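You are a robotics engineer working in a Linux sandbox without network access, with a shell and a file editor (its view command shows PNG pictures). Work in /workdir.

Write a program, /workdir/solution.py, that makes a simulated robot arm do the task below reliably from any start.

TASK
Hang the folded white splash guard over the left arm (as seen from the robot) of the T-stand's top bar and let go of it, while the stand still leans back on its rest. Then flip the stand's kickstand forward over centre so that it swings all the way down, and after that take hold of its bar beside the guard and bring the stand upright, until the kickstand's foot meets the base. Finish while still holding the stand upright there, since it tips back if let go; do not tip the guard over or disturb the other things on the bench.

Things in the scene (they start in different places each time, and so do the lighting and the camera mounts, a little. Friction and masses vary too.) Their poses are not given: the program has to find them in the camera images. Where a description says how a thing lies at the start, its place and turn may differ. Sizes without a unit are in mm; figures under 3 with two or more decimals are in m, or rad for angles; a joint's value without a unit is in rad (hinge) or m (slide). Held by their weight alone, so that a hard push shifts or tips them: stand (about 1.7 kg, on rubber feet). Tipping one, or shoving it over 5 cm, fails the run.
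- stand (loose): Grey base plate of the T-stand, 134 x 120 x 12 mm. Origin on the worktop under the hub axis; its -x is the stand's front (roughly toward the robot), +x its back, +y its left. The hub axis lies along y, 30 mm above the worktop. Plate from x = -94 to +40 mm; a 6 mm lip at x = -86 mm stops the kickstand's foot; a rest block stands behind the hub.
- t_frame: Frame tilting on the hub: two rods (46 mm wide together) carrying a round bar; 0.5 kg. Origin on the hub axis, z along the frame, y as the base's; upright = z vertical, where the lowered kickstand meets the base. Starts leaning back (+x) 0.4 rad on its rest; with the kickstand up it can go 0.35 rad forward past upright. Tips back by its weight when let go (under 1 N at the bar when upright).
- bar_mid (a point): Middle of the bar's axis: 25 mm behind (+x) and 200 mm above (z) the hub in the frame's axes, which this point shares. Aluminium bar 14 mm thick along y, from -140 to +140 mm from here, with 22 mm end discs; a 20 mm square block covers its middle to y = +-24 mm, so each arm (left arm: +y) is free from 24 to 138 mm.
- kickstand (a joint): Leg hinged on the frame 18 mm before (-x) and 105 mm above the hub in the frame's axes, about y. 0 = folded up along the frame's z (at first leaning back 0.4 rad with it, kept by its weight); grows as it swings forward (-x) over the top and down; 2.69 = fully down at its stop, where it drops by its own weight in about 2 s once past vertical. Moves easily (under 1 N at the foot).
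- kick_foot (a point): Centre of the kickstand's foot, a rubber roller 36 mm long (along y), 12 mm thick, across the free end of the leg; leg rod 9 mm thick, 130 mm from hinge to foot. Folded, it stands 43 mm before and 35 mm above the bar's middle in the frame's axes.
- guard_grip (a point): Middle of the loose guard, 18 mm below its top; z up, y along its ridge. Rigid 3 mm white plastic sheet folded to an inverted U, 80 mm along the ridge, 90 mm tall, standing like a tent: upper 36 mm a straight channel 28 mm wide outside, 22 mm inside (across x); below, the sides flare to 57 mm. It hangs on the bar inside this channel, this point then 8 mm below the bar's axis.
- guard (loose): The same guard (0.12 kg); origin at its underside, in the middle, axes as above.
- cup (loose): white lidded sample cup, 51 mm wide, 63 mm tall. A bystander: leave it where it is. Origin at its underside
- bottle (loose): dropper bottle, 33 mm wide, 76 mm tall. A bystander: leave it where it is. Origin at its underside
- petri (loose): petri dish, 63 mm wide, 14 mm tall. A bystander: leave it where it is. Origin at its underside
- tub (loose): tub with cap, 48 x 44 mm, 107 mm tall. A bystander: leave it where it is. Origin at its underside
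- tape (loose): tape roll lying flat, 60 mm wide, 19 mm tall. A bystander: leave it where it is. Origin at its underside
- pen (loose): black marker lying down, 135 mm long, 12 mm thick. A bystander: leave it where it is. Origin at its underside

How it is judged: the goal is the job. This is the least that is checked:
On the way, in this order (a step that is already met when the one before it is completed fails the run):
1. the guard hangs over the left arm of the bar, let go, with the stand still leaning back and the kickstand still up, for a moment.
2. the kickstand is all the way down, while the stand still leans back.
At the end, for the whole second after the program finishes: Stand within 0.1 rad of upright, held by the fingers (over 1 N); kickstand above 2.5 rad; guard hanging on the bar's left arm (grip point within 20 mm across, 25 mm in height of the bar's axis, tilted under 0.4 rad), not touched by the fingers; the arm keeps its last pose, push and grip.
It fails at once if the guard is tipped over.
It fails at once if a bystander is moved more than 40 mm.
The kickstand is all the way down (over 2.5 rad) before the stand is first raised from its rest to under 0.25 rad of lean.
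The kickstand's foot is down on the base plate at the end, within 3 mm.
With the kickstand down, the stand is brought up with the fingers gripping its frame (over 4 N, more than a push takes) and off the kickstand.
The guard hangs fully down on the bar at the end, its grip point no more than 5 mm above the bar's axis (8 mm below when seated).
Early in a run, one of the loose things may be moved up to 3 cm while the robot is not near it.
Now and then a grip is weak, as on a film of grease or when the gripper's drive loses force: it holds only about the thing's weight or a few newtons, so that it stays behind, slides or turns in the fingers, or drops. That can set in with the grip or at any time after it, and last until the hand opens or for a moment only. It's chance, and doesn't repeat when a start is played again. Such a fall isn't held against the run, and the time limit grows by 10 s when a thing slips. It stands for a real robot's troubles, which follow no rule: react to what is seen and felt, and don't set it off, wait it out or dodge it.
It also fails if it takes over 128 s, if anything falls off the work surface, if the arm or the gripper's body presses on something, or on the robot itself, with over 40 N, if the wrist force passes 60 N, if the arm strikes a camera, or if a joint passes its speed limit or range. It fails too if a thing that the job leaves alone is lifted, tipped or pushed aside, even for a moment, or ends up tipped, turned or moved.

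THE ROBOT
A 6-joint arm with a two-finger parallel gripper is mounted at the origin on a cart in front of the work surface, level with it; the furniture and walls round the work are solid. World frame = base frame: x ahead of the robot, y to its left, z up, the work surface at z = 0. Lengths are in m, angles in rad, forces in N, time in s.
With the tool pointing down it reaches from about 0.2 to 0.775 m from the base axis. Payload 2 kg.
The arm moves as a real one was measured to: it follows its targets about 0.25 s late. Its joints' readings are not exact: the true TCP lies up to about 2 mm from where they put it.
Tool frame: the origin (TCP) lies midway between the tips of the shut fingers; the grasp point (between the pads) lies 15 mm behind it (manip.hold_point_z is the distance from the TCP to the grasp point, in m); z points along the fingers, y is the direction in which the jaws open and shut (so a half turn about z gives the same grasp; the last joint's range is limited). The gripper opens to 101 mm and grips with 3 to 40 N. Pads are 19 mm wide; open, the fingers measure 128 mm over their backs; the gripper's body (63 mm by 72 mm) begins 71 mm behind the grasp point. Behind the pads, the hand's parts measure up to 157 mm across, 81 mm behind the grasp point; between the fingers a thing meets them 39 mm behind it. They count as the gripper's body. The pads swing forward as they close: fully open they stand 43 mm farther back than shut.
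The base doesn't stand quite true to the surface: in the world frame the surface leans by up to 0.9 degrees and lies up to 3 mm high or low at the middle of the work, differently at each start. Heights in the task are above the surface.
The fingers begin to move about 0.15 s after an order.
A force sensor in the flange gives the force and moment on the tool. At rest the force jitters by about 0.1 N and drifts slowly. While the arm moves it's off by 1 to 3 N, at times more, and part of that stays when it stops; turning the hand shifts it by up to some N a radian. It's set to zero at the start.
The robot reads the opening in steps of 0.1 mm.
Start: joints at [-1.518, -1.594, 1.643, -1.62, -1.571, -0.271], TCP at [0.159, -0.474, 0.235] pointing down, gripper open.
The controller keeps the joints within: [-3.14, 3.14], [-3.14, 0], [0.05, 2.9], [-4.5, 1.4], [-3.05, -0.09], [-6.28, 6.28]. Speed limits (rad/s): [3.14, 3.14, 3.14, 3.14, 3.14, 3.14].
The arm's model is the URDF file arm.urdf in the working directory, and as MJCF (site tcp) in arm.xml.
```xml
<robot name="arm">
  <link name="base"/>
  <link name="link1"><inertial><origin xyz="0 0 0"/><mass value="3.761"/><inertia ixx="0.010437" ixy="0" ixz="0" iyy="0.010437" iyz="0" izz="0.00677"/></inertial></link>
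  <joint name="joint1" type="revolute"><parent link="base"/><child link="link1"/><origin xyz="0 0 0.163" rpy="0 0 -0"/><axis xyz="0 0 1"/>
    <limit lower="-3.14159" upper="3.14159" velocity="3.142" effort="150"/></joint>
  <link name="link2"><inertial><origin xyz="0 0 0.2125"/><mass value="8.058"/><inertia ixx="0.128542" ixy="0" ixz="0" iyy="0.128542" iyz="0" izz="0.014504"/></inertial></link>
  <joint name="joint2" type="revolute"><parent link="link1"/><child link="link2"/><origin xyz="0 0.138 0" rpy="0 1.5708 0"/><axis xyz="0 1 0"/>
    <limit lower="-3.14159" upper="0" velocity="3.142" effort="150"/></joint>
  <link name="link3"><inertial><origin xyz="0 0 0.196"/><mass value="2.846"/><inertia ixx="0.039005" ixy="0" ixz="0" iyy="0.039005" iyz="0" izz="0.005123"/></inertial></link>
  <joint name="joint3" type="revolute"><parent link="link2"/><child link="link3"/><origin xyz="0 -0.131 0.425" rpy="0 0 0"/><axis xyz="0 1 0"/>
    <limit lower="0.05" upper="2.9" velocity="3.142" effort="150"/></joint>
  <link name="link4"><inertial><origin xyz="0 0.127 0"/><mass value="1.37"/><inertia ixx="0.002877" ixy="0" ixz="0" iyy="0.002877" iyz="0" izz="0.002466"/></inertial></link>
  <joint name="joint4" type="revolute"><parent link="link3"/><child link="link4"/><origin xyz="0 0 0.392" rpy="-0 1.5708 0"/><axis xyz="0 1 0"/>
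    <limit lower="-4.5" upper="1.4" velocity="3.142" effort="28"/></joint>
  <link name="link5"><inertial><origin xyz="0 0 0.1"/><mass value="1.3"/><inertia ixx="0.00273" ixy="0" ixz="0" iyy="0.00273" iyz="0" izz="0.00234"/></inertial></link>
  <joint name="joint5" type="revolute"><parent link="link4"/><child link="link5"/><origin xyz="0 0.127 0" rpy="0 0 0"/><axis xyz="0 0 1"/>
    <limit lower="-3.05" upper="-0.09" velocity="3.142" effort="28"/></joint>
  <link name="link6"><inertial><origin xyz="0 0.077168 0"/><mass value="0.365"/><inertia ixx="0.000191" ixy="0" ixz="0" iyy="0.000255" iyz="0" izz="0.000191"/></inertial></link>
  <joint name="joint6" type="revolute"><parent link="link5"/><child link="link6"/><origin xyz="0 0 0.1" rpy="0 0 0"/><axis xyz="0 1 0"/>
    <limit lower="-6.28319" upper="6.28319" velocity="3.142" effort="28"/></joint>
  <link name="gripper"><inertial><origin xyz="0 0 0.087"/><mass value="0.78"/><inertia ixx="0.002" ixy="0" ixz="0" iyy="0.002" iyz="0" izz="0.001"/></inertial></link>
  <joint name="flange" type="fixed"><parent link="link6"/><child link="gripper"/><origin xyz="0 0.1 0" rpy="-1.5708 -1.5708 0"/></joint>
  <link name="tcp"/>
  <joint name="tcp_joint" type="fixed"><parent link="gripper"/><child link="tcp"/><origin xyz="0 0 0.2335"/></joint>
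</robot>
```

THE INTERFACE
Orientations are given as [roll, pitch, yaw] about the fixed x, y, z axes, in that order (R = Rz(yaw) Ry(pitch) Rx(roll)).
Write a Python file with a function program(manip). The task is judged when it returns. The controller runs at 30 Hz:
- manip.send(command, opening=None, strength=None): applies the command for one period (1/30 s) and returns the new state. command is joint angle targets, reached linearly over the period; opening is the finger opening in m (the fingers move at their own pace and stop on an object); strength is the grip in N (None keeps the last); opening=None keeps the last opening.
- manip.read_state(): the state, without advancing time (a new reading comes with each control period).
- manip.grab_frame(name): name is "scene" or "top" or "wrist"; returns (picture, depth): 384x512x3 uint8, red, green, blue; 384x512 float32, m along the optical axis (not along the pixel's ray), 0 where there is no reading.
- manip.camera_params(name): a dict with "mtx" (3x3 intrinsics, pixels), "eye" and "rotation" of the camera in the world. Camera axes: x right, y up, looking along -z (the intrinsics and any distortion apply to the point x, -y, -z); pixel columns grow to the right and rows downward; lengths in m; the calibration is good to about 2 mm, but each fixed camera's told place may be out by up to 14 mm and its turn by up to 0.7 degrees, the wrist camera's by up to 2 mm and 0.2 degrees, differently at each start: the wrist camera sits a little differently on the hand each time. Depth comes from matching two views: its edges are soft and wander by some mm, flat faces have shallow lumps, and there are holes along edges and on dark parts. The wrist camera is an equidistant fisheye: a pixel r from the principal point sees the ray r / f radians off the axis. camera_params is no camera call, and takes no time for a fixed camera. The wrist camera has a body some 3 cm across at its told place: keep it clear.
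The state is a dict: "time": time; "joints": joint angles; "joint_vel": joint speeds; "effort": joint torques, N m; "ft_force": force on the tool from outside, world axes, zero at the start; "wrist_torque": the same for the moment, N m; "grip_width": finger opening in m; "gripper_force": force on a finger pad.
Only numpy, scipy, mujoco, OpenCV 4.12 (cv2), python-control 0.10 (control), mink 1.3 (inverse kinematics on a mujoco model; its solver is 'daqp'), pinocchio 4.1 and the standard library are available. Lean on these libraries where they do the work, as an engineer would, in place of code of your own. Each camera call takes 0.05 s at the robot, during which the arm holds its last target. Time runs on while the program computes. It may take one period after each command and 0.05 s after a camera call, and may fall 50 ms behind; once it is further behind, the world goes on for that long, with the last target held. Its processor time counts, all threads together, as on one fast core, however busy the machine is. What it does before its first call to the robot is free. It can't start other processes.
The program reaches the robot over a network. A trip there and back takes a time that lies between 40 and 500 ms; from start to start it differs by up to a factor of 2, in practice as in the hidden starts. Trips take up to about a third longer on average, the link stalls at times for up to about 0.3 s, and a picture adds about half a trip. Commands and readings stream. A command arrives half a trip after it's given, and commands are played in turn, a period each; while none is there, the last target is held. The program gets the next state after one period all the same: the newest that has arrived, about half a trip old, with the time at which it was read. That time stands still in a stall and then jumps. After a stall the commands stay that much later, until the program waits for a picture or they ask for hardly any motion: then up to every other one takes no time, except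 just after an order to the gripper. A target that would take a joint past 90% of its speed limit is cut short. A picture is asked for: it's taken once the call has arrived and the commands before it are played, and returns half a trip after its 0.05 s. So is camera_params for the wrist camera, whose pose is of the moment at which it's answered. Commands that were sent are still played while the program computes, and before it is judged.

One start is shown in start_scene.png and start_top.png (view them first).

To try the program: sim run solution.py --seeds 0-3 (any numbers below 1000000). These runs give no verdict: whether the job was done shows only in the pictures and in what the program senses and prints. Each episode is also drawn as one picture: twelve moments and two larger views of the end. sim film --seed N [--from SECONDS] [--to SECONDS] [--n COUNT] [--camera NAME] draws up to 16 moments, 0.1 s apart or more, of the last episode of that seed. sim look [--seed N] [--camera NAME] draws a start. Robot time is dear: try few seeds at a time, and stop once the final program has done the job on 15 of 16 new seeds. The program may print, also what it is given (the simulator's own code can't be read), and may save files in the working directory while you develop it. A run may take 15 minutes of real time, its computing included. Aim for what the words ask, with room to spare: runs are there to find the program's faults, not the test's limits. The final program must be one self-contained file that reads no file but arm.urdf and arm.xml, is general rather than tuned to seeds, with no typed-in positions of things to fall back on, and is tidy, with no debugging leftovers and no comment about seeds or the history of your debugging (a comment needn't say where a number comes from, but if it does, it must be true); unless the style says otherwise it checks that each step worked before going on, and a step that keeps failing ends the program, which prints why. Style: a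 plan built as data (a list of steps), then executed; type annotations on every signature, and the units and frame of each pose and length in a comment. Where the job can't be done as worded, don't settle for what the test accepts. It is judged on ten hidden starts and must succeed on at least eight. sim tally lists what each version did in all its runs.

View /workdir/start_scene.png

View /workdir/start_top.png

```bash
cd /workdir; ls -la; cat arm.xml; sim --help; nproc; python -V
```

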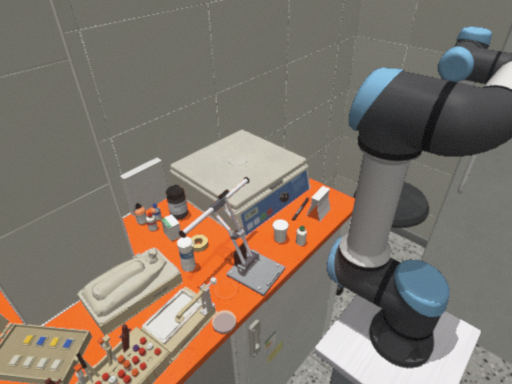

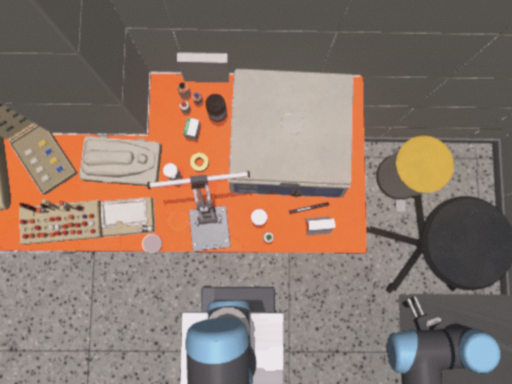

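```text
total 588
drwxr-xr-x  3 agent agent   4096 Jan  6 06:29 .
drwxr-xr-x 23 root  root    4096 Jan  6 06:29 ..
-rw-r--r--  1 agent agent   2854 Jan  1  1970 arm.urdf
-rw-r--r--  1 agent agent   1909 Jan  1  1970 arm.xml
drwxr-xr-x  2 agent agent   4096 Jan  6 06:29 pics
-rw-r--r--  1 agent agent 305229 Jan  1  1970 start_scene.png
-rw-r--r--  1 agent agent 271317 Jan  1  1970 start_top.png
<mujoco model="arm">
  <compiler angle="radian" eulerseq="XYZ"/>
  <worldbody>
    <body name="link1" pos="0 0 0.163" euler="0 0 -0">
      <joint name="joint1" axis="0 0 1" range="-3.14159 3.14159" armature="2.91"/>
      <inertial pos="0 0 0" mass="3.761" fullinertia="0.010437 0.010437 0.00677 0 0 0"/>
      <body name="link2" pos="0 0.138 0" euler="0 1.5708 0">
        <joint name="joint2" axis="0 1 0" range="-3.14159 0" armature="2.91"/>
        <inertial pos="0 0 0.2125" mass="8.058" fullinertia="0.128542 0.128542 0.014504 0 0 0"/>
        <body name="link3" pos="0 -0.131 0.425" euler="0 0 0">
          <joint name="joint3" axis="0 1 0" range="0.05 2.9" armature="2.58"/>
          <inertial pos="0 0 0.196" mass="2.846" fullinertia="0.039005 0.039005 0.005123 0 0 0"/>
          <body name="link4" pos="0 0 0.392" euler="-0 1.5708 0">
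            <joint name="joint4" axis="0 1 0" range="-4.5 1.4" armature="0.302"/>
            <inertial pos="0 0.127 0" mass="1.37" fullinertia="0.002877 0.002877 0.002466 0 0 0"/>
            <body name="link5" pos="0 0.127 0" euler="0 0 0">
              <joint name="joint5" axis="0 0 1" range="-3.05 -0.09" armature="0.297"/>
              <inertial pos="0 0 0.1" mass="1.3" fullinertia="0.00273 0.00273 0.00234 0 0 0"/>
              <body name="link6" pos="0 0 0.1" euler="0 0 0">
                <joint name="joint6" axis="0 1 0" range="-6.28319 6.28319" armature="0.292"/>
                <inertial pos="0 0.077168 0" mass="0.365" fullinertia="0.000191 0.000255 0.000191 0 0 0"/>
                <body name="gripper" pos="0 0.1 0" euler="-1.5708 -1.5708 0">
                  <inertial pos="0 0 0.087" mass="0.78" diaginertia="0.002 0.002 0.001"/>
                  <site name="tcp" pos="0 0 0.2335"/>
                </body>
              </body>
            </body>
          </body>
        </body>
      </body>
    </body>
  </worldbody>
</mujoco>usage: sim [-h] {run,look,film,tally} ...

positional arguments:
  {run,look,film,tally}

options:
  -h, --help            show this help message and exit
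4
Python 3.13.15
```

```bash
cd /workdir; for c in run look film tally; do sim $c --help; done; ls pics; for s in 1 2 3 4 5 6; do sim look --seed $s --camera top; done; sim look --seed 1 --camera wrist; ls pics; python -c "import matplotlib; print(matplotlib.__version__)"; pip list 2>/dev/null
```

```text
usage: sim run [-h] [--seeds SEEDS] [--film] program

positional arguments:
  program

options:
  -h, --help     show this help message and exit
  --seeds SEEDS
  --film
usage: sim look [-h] [--seed SEED] [--camera CAMERA]

options:
  -h, --help       show this help message and exit
  --seed SEED
  --camera CAMERA
usage: sim film [-h] [--seed SEED] [--from START] [--to STOP] [--n N]
                [--camera CAMERA]

options:
  -h, --help       show this help message and exit
  --seed SEED
  --from START
  --to STOP
  --n N
  --camera CAMERA
usage: sim tally [-h] [program]

positional arguments:
  program

options:
  -h, --help  show this help message and exit
picture: /workdir/pics/look_1.png
picture: /workdir/pics/look_2.png
picture: /workdir/pics/look_3.png
picture: /workdir/pics/look_4.png
picture: /workdir/pics/look_5.png
picture: /workdir/pics/look_6.png
picture: /workdir/pics/look_7.png
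look_1.png
look_2.png
look_3.png
look_4.png
look_5.png
look_6.png
look_7.png
3.11.2
```

```bash
cd /workdir; python -c "
import cv2,numpy as np
ims=[cv2.imread(f'pics/look_{i}.png') for i in range(1,8)]
print([i.shape for i in ims])
h,w=ims[0].shape[:2]
s=w/512
c=[cv2.resize(i[int(60*s):int(280*s),int(90*s):int(390*s)],(600,440),interpolation=cv2.INTER_CUBIC) for i in ims[:6]]
cv2.imwrite('m.png',np.vstack([np.hstack(c[:3]),np.hstack(c[3:])]))"
```

View /workdir/m.png

View /workdir/pics/look_7.png

```text
[(384, 512, 3), (384, 512, 3), (384, 512, 3), (384, 512, 3), (384, 512, 3), (384, 512, 3), (384, 512, 3)]
```

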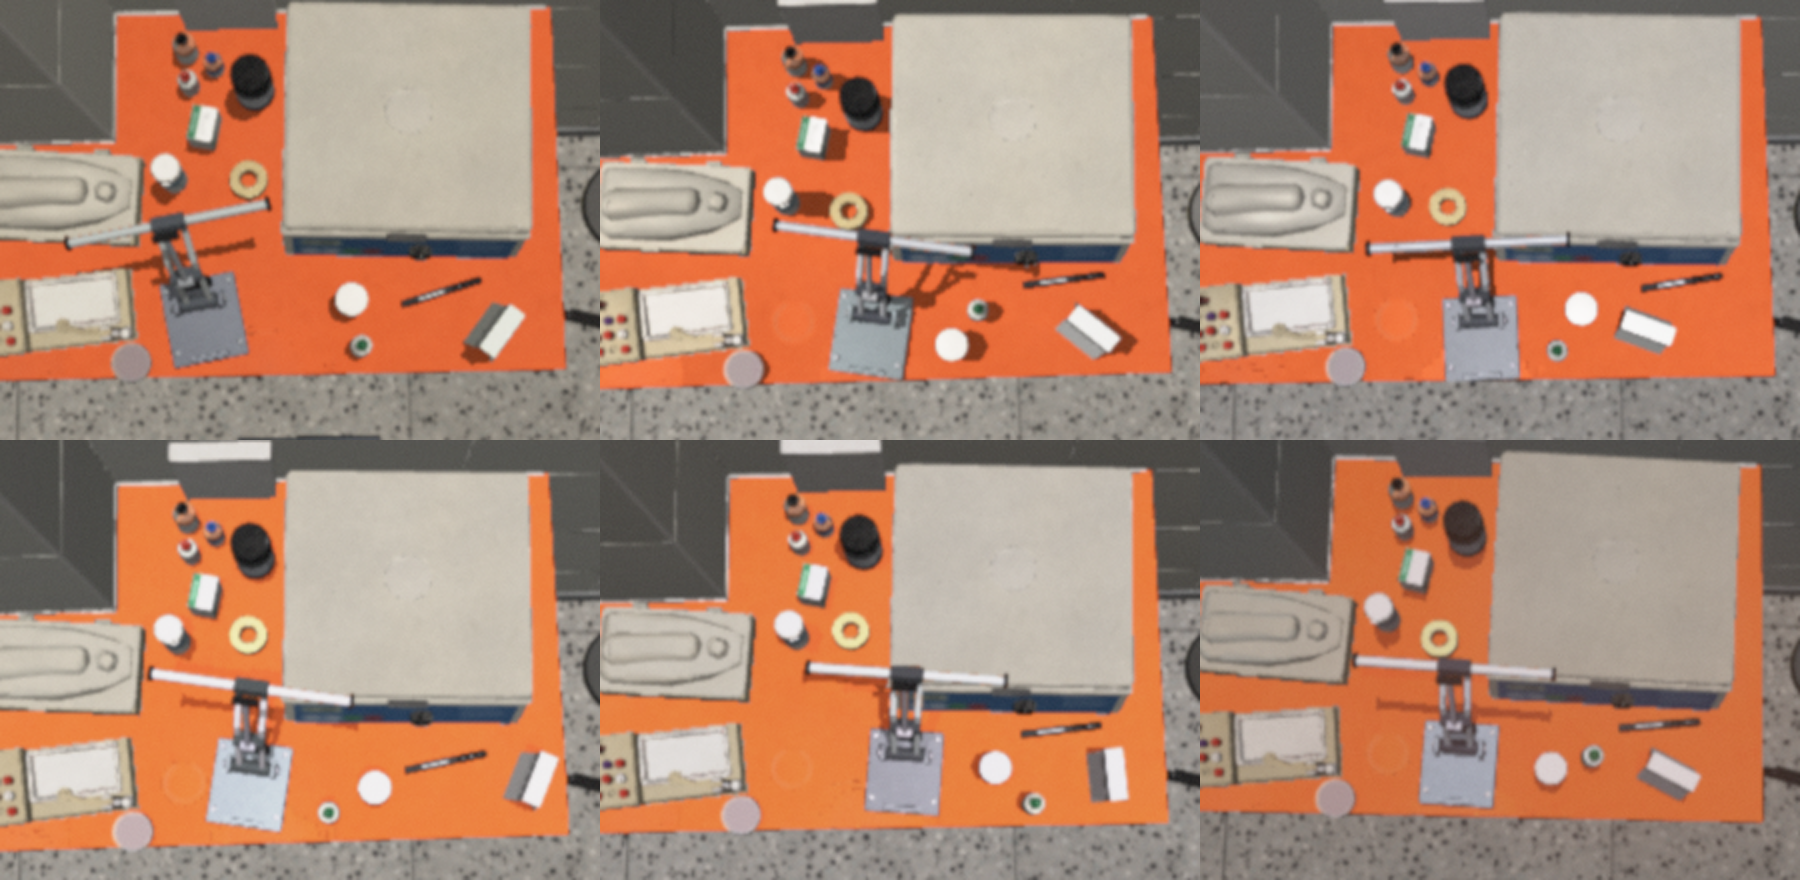

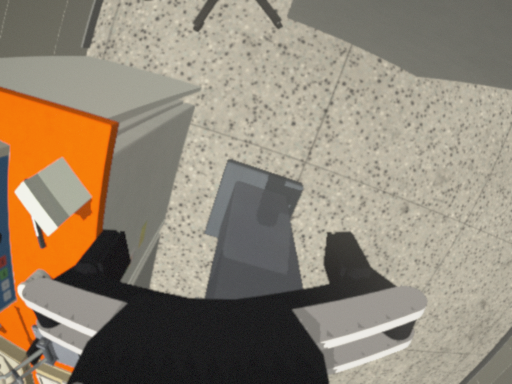

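```bash
cd /workdir; mkdir -p d; cat > cap0.py <<'E'
import numpy as np, pickle, time
def program(manip):
    s=manip.read_state(); print(s, manip.hold_point_z, [a for a in dir(manip) if not a.startswith('_')])
    out={}
    for n in ['top','scene','wrist']:
        im,d=manip.grab_frame(n); p=manip.camera_params(n); print(n,p, manip.read_state()['time'])
        out[n]=(im,d,p)
    out['s']=manip.read_state()
    pickle.dump(out,open('d/cap0.pkl','wb'))
E
time sim run cap0.py --seeds 1
```

```text
seed 1: ran (3.24 s)
  peaks (forces smoothed over 0.04 s; joint_speed as a share of its limit): {'wrist_N': 0.02, 'joint_speed': 0.0}
  printed:
    {'time': 0.0, 'joints': array([-1.518288, -1.593888,  1.643412, -1.620324, -1.570788, -0.271284]), 'joint_vel': array([ 3.67092076e-04,  2.01160518e-04, -7.94142789e-04, -8.54206402e-05,
            4.90122807e-04,  7.20414780e-04]), 'effort': array([ 3.00285895e-01, -2.15242320e+01, -2.24919036e+01, -2.41431786e+00,
            4.35759215e-02,  2.18260573e-02]), 'ft_force': array([0., 0., 0.]), 'wrist_torque': array([0.00679905, 0.00453244, 0.00256196]), 'gripper_force': 0.0, 'grip_width': 0.100796} 0.015 ['MotionError', 'camera_params', 'grab_frame', 'hold_point_z', 'read_state', 'send']
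    top {'mtx': array([[459.20113853,   0.        , 256.72101132],
           [  0.        , 459.20113853, 193.12471064],
           [  0.        ,   0.        ,   1.        ]]), 'eye': array([ 0.38628919, -0.04122557,  1.46365768]), 'rotation': array([ 7.79742149e-02, -6.93206548e-04, -1.58974881e+00])} 0.3917
    scene {'mtx': array([[362.99733166,   0.        , 260.10489474],
           [  0.        , 362.99733166, 189.25104295],
           [  0.        ,   0.        ,   1.        ]]), 'eye': array([-0.05532965,  0.61544698,  0.86567616]), 'rotation': array([ 8.90047471e-01, -2.15830427e-03, -2.39732622e+00])} 0.8583
    wrist {'mtx': array([[312.15331706,   0.        , 254.37264976],
           [  0.        , 312.15331706, 188.48246746],
           [  0.        ,   0.        ,   1.        ]]), 'eye': array([ 0.17301392, -0.55646635,  0.41016257]), 'rotation': array([-3.77371720e-01, -2.87272122e-05, -2.81794557e+00])} 1.7833
1 run

real	0m14.468s
user	0m0.043s
sys	0m0.008s
```

```bash
cd /workdir; cat > u.py <<'E'
import numpy as np, pickle, cv2, mujoco
from scipy.spatial.transform import Rotation as Ro
import matplotlib; matplotlib.use('Agg'); import matplotlib.pyplot as plt
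M=mujoco.MjModel.from_xml_path('arm.xml'); D=mujoco.MjData(M)
def fk(q):
    D.qpos[:]=q; mujoco.mj_kinematics(M,D); return D.site_xpos[0].copy(), D.site_xmat[0].reshape(3,3).copy()
def cloud(d,p,fish):
    K=p['mtx']; v,u=np.mgrid[:384,:512]
    x=(u-K[0,2])/K[0,0]; y=(v-K[1,2])/K[1,1]
    if fish:
        r=np.hypot(x,y)+1e-9; s=np.tan(r)/r; x=x*s;y=y*s
    P=np.stack([x*d,-y*d,-d],-1)
    return P@Ro.from_euler('xyz',p['rotation']).as_matrix().T+p['eye']
E
python -c "
from u import *
o=pickle.load(open('d/cap0.pkl','rb'))
p,R=fk(o['s']['joints']); print(p,R)
w=o['wrist'][2]; print(R.T@(w['eye']-p), R.T@Ro.from_euler('xyz',w['rotation']).as_matrix())
f,a=plt.subplots(2,2,figsize=(20,16))
for i,n in enumerate(['top','scene']):
    im,d,p=o[n]; P=cloud(d,p,False); m=(d>0)&(P[...,2]>-.03)&(P[...,2]<.4)
    s=a[0,i].scatter(-P[m][:,1],P[m][:,0],c=P[m][:,2],s=6,cmap='turbo',vmin=-.02,vmax=.3); a[0,i].set_xlim(-.45,.45);a[0,i].set_ylim(.2,.9);a[0,i].set_aspect(1);plt.colorbar(s)
im,d,p=o['top'];P=cloud(d,p,False)
a[1,0].imshow(np.where(d>0,P[...,2],np.nan)[60:280,90:390],vmin=-.02,vmax=.3,cmap='turbo')
im,d,p=o['wrist'];a[1,1].imshow(np.where(d>0,d,np.nan),vmin=0,vmax=.5,cmap='turbo')
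plt.tight_layout();plt.savefig('m.png',dpi=90)
"
```

View /workdir/m.png

```text
[ 0.15908602 -0.47402068  0.23499125] [[ 3.18190336e-01 -9.48026851e-01 -1.80673185e-05]
 [-9.48026851e-01 -3.18190336e-01 -2.22899786e-05]
 [ 1.53826521e-05  2.42207588e-05 -1.00000000e+00]]
[ 0.08259513  0.01303363 -0.17516974] [[-1.72920040e-04  9.29630626e-01  3.68492700e-01]
 [ 9.99999985e-01  1.62413343e-04  5.95279631e-05]
 [-4.50911369e-06  3.68492705e-01 -9.29630640e-01]]
```

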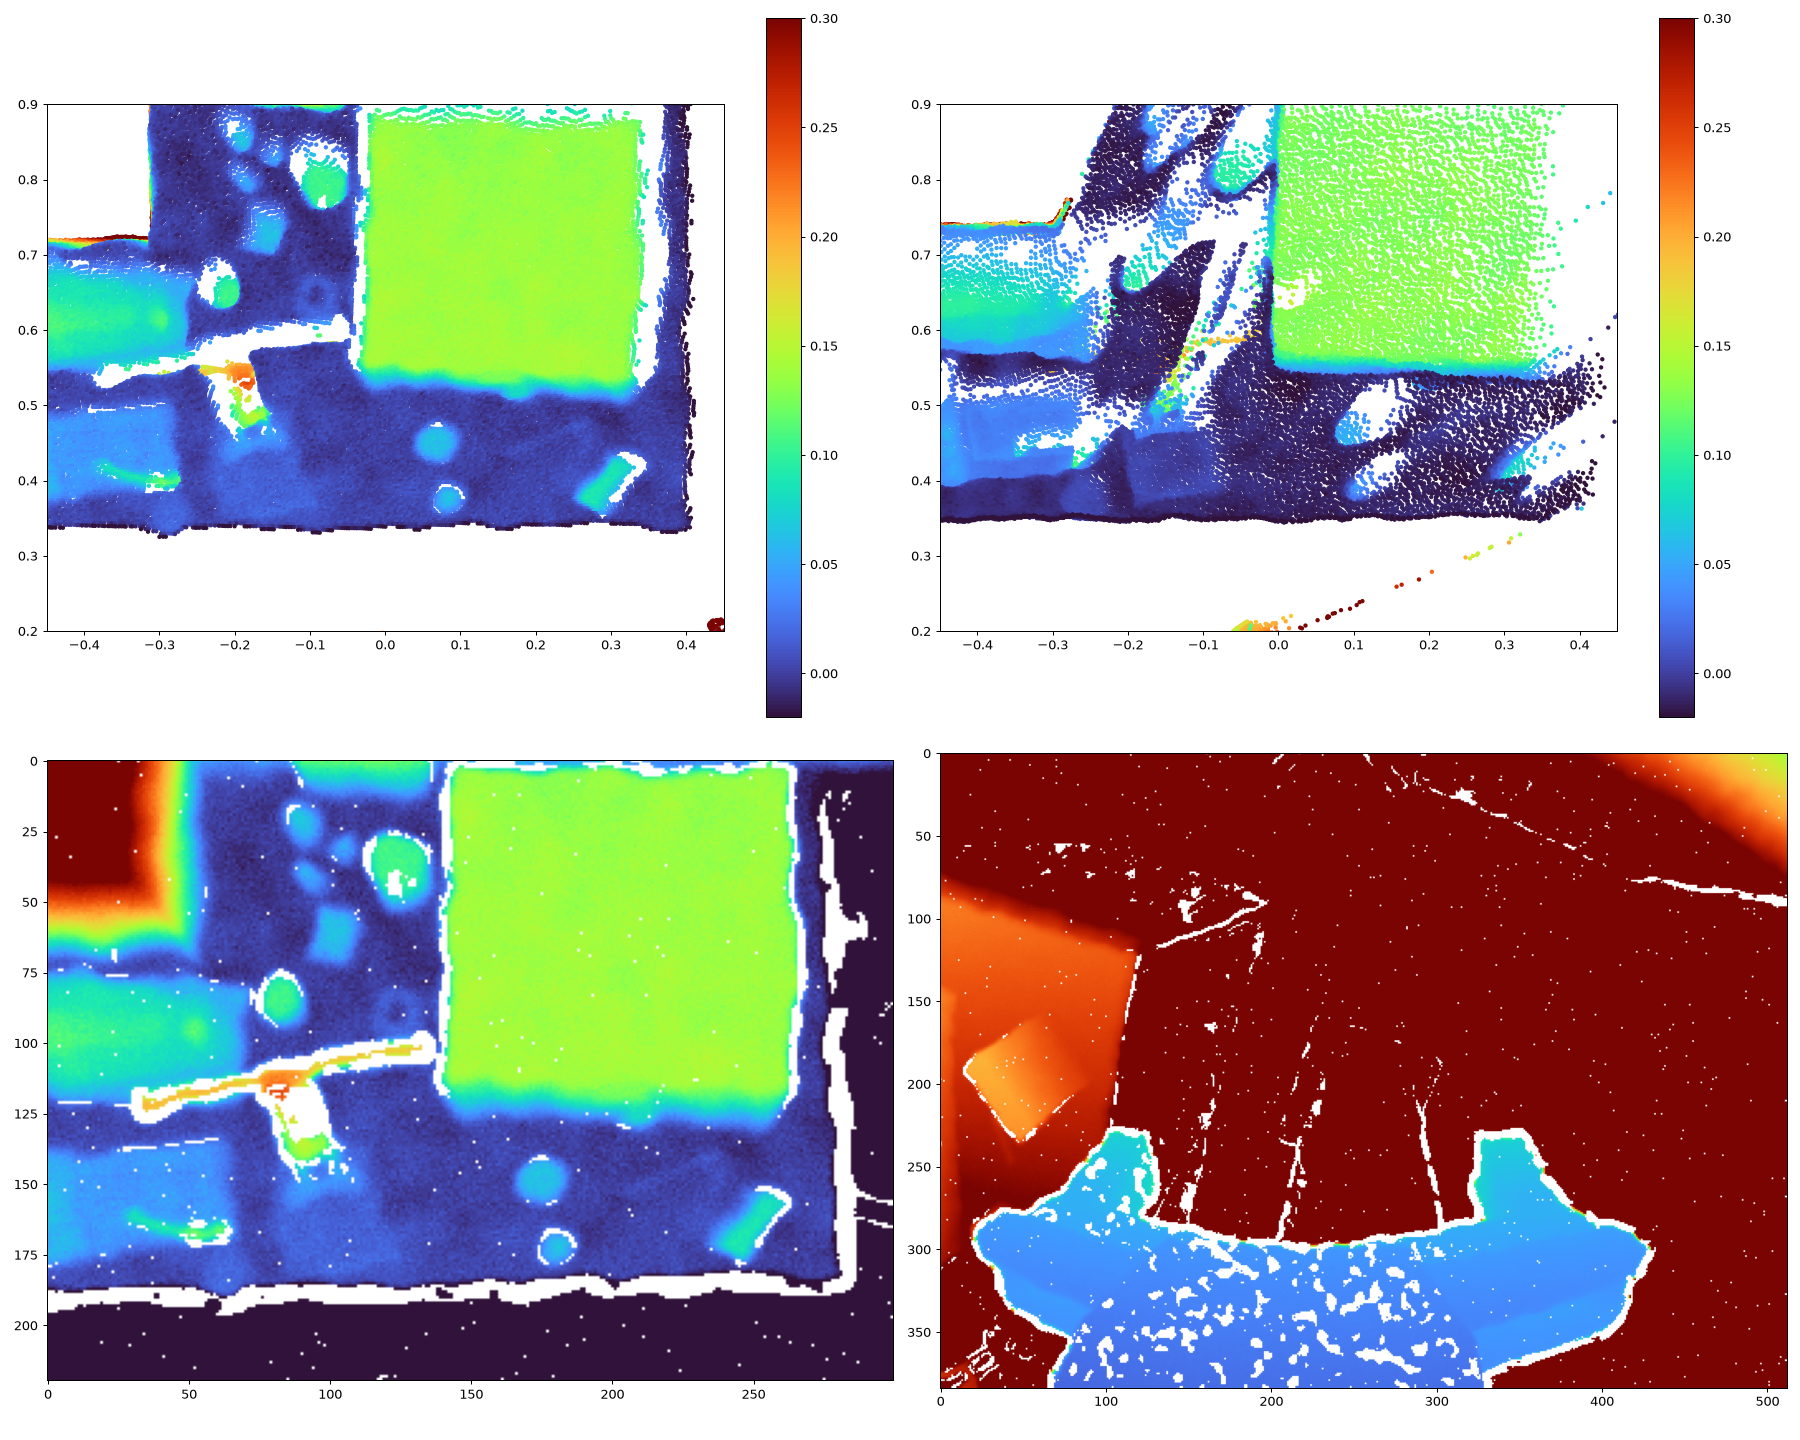

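```bash
cd /workdir; cat > cap1.py <<'E'
import numpy as np, pickle, time, mujoco, mink
from scipy.spatial.transform import Rotation as Ro
M=mujoco.MjModel.from_xml_path('arm.xml'); C=mink.Configuration(M)
T=mink.FrameTask('tcp','site',1.0,1.0)
def fk(q):
    C.update(q); t=C.get_transform_frame_to_world('tcp','site'); return t.translation(),t.rotation().as_matrix()
def ik(q,p,R):
    C.update(q); T.set_target(mink.SE3.from_rotation_and_translation(mink.SO3.from_matrix(R),p))
    for i in range(3):
        C.integrate_inplace(mink.solve_ik(C,[T],1.0,'daqp',1e-9),1.0)
    return C.q.copy()
def down(yaw,tilt=0): return Ro.from_euler('z',yaw).as_matrix()@np.diag([1,-1,-1.])@Ro.from_euler('y',tilt).as_matrix()
def program(manip):
    q=manip.read_state()['joints'].copy(); log=[]; out=[]
    def send(o=None):
        s=manip.send(q,opening=o); log.append((q.copy(),s))
    def go(p,R,t,o=None):
        nonlocal q
        p0,R0=fk(q); rv=Ro.from_matrix(R@R0.T).as_rotvec(); n=int(t*30)
        for i in range(1,n+1):
            s=i/n; s=s**3*(10-15*s+6*s*s)
            q=ik(q,p0+(np.array(p)-p0)*s,Ro.from_rotvec(rv*s).as_matrix()@R0); send(o)
    def snap():
        for i in range(20): send()
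        im,d=manip.grab_frame('wrist'); p=manip.camera_params('wrist'); out.append((im,d,p,manip.read_state()))
    go([.33,-.36,.26],down(-.9),1.5)
    go([.37,-.29,.16],down(-.73),1.2); snap()
    go([.37,-.29,.34],down(0),1.5)
    go([.50,.18,.34],down(.22),2.0); snap()
    go([.42,.17,.30],down(.22,-.35),1.5,0.0); snap()
    go([.53,.17,.34],down(.22+1.57),2.0,0.1); snap()
    go([.53,.22,.34],down(.22+1.57),1.0,0.028); snap()
    go([.53,.17,.34],down(.22),1.5,0.1)
    go([.53,.22,.34],down(.22-1.57),1.5,0.1); snap()
    for k in range(1,7):
        go([.53-.002*k,.22,.34],down(.22-1.57),.2)
        for i in range(15): send()
    go([.50,.22,.34],down(.22-1.57),3)
    for i in range(30): send()
    pickle.dump((out,log),open('d/cap1.pkl','wb'))
E
time sim run cap1.py --seeds 1
python -c "
from u import *
o,log=pickle.load(open('d/cap1.pkl','rb'))
ims=[cv2.resize(x[0][...,::-1],None,fx=1.3,fy=1.3,interpolation=cv2.INTER_CUBIC) for x in o]
cv2.imwrite('m.png',np.vstack([np.hstack(ims[:3]),np.hstack(ims[3:])]))
f,a=plt.subplots(3,3,figsize=(21,16));a=a.ravel()
for i,(im,d,p,s) in enumerate(o):
    P=cloud(d,p,True); a[i].imshow(np.where(d>0,P[...,2],np.nan),vmin=-.01,vmax=.28,cmap='turbo')
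    pp,R=fk(s['joints']);print(R.T@(p['eye']-pp),Ro.from_matrix(R.T@Ro.from_euler('xyz',p['rotation']).as_matrix()).as_euler('xyz'),s['grip_width'])
t=[s['time'] for q,s in log]
a[6].plot(t,[s['ft_force'] for q,s in log]);a[7].plot(t,[s['grip_width'] for q,s in log]);a[8].plot([fk(s['joints'])[0]-fk(q)[0] for q,s in log]);a[8].set_ylim(-.005,.005)
plt.tight_layout();plt.savefig('m2.png',dpi=90)
"
```

View /workdir/m.png

View /workdir/m2.png

```text
seed 1: ran (33.14 s)
  peaks (forces smoothed over 0.04 s; joint_speed as a share of its limit): {'wrist_N': 0.74, 'joint_speed': 0.61}
seed 1 drawn, picture: /workdir/pics/film_2_1.png
1 run
[ 0.08259453  0.01304698 -0.17515882] [2.76419180e+00 1.93684042e-05 1.57092268e+00] 0.100796
[ 0.08261676  0.01304461 -0.17520661] [2.76431407e+00 1.34768602e-05 1.57096123e+00] 0.100796
[ 0.08260185  0.01305969 -0.17517215] [2.76421643e+00 4.30704598e-05 1.57100621e+00] -0.0
[ 0.08257948  0.01304719 -0.17519163] [2.76421950e+00 1.12050050e-04 1.57093597e+00] 0.100005
[ 0.08260622  0.01304276 -0.17514461] [ 2.76424879e+00 -1.90156207e-05  1.57095662e+00] 0.028024
[ 0.08259448  0.01303821 -0.17514777] [2.76423480e+00 8.01322887e-05 1.57089730e+00] 0.100005

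real	1m41.871s
user	0m0.064s
sys	0m0.016s
```

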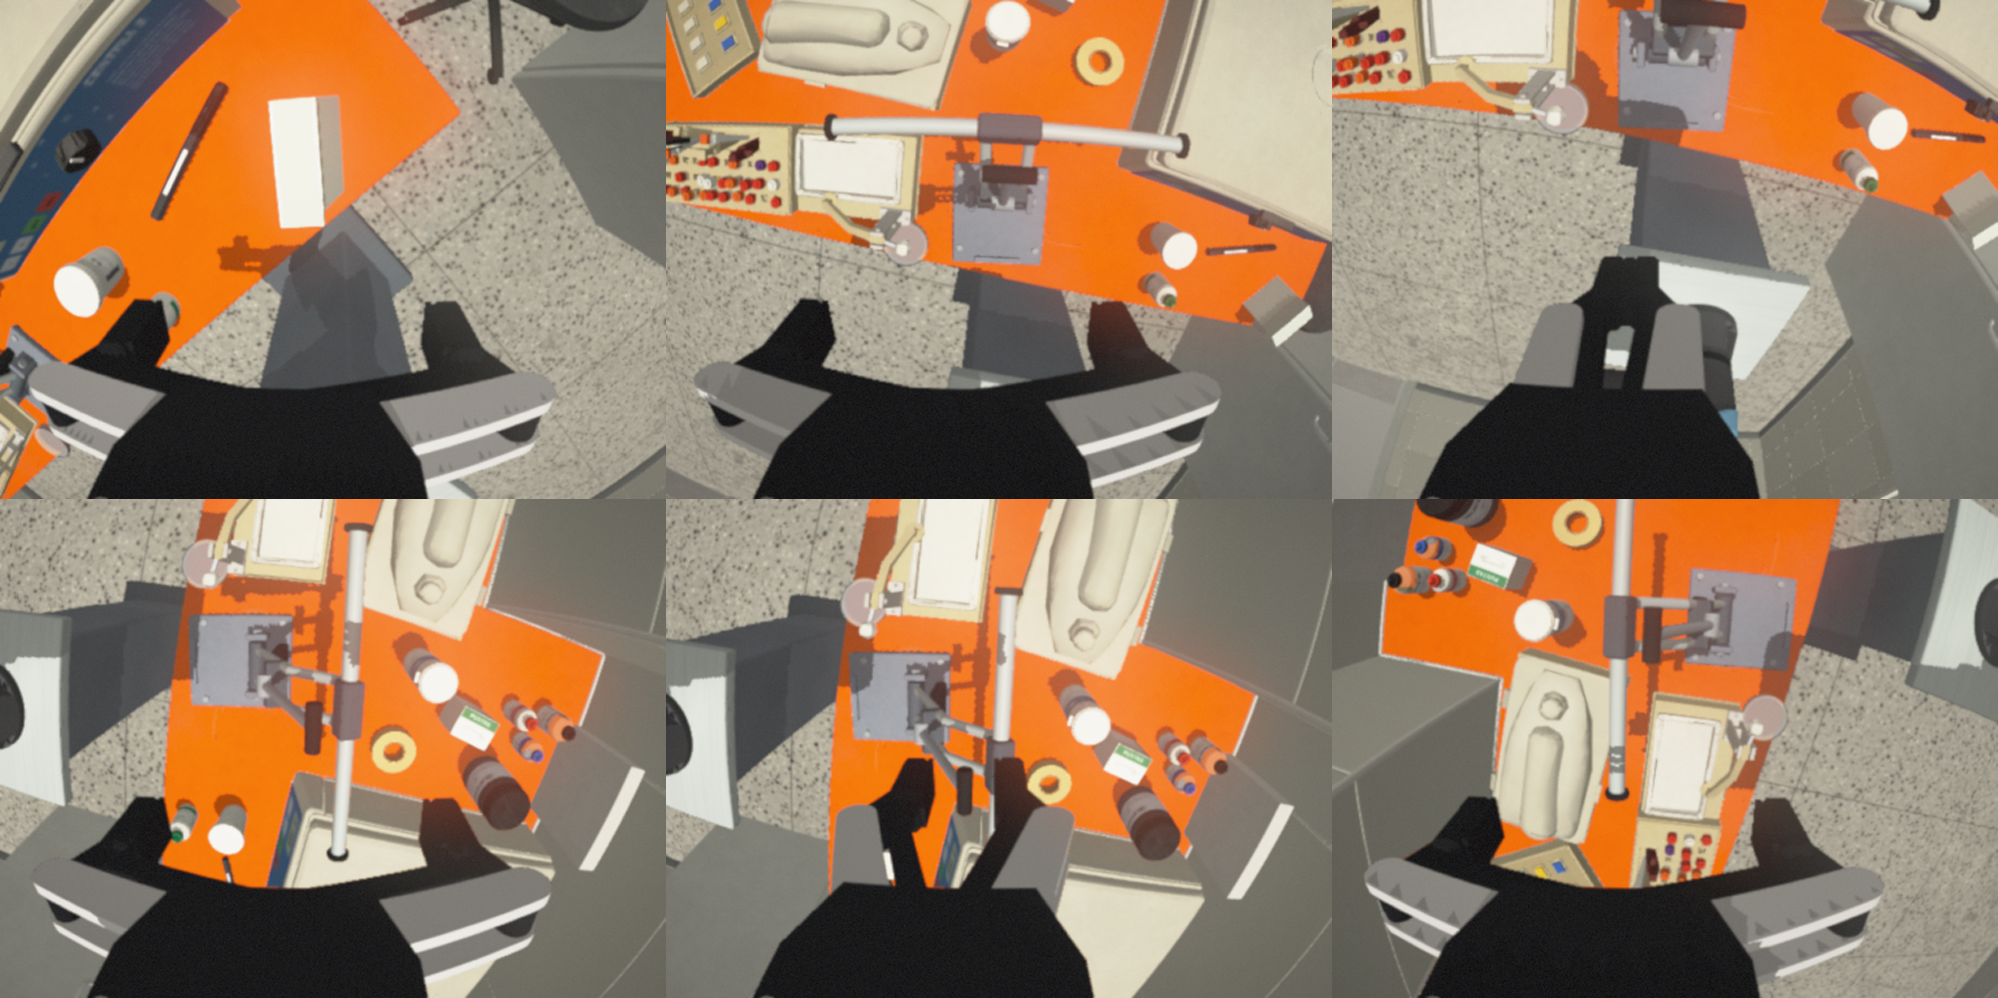

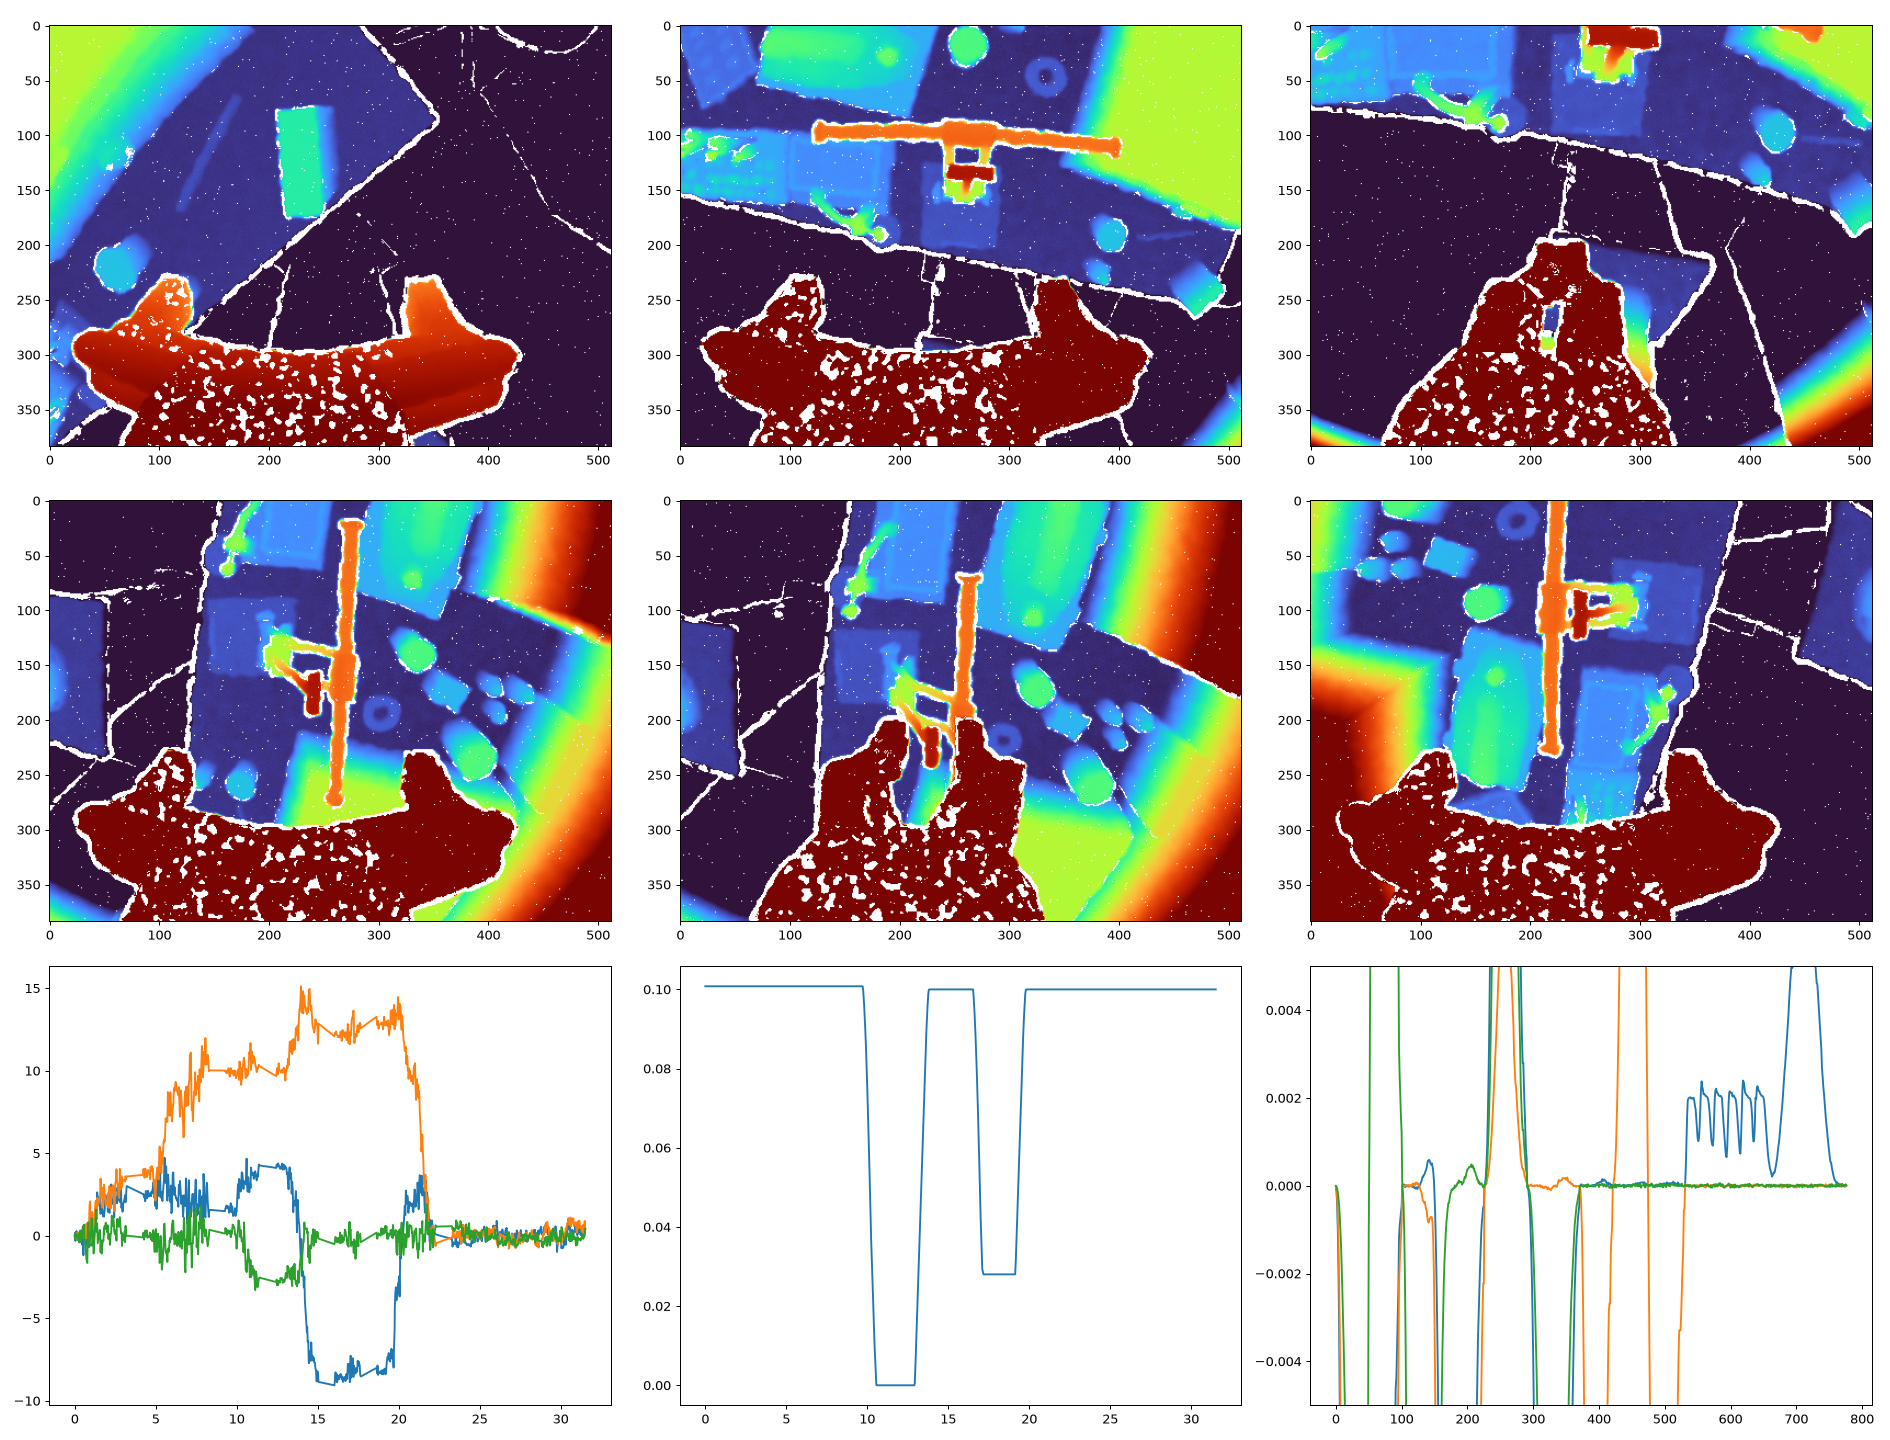

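```bash
cd /workdir; cat > a1.py <<'E'
from u import *
o,log=pickle.load(open('d/cap1.pkl','rb'))
f,a=plt.subplots(3,3,figsize=(21,16));a=a.ravel()
for i,(im,d,p,s) in enumerate(o):
    P=cloud(d,p,True); h=cv2.cvtColor(im,cv2.COLOR_RGB2HSV)
    m=(d>0)&(abs(P[...,2])<.02)&(h[...,1]>150)&(h[...,0]<20); m=cv2.erode(m.astype('u1'),np.ones((5,5)))>0
    Q=P[m];A=np.c_[Q[:,0]-.45,Q[:,1],np.ones(len(Q))];c=np.linalg.lstsq(A,Q[:,2],rcond=None)[0];print(i,c,np.std(A@c-Q[:,2]))
    if i==0:
        m=(d>0)&(np.hypot(P[...,0]-.39,P[...,1]+.29)<.07)&(P[...,2]>.01)&(P[...,2]<.12);Q=P[m]
        T=Q[Q[:,2]>.085];c=T.mean(0);u,sv,V=np.linalg.svd(T-c,full_matrices=False);print(c,V)
        L=(Q-c)@V.T;a[0].plot(L[:,1],Q[:,2],'.',ms=1);a[1].plot(L[:,0],Q[:,2],'.',ms=1);a[0].set_aspect(1);a[0].grid()
    if i in(1,3,4,5):
        m=(d>0)&(np.hypot(P[...,0]-.55,P[...,1]-.2)<.17)&(P[...,2]>.005)&(P[...,2]<.28);Q=P[m]
        y=.24;R=Ro.from_euler('z',y).as_matrix();L=(Q-[.55,.2,0])@R
        k=abs(L[:,1])<.04
        a[2].plot(L[k,0],L[k,2],'.',ms=1);a[2].set_aspect(1);a[2].grid(True)
        k=(L[:,2]>.19)
        a[3].plot(L[k,1],L[k,0],'.',ms=1);a[4].plot(L[k,1],L[k,2],'.',ms=1);a[4].set_ylim(.19,.23);a[4].grid(True);a[3].grid(True)
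a[5].imshow(o[3][0][0:300,120:320]);a[6].imshow(o[0][0][50:200,170:300]);a[7].imshow(o[1][0][60:220,110:410])
t=np.array([s['time'] for q,s in log]);F=np.array([s['ft_force'] for q,s in log]);a[8].plot(t[t>23],F[t>23])
plt.tight_layout();plt.savefig('m2.png',dpi=90)
E
python a1.py
```

View /workdir/m2.png

```text
0 [-0.01110328 -0.00199168  0.00287971] 0.0008580609484359142
[ 0.40464644 -0.31161109  0.09363368] [[-7.78691003e-01  6.27398074e-01  3.46093959e-03]
 [-6.27407477e-01 -7.78682701e-01 -3.62057858e-03]
 [ 4.23429763e-04 -4.99073134e-03  9.99987457e-01]]
1 [-0.0115208   0.00030253  0.00313287] 0.0010987923347263102
2 [-0.01267668 -0.00300798  0.00372159] 0.001191310229382838
3 [-0.01019355 -0.00192209  0.00335225] 0.0010932313334048771
4 [-0.01071493 -0.00174865  0.00354373] 0.001071524035215815
5 [-0.00909109  0.00024564  0.00303524] 0.0011027834733318865
```

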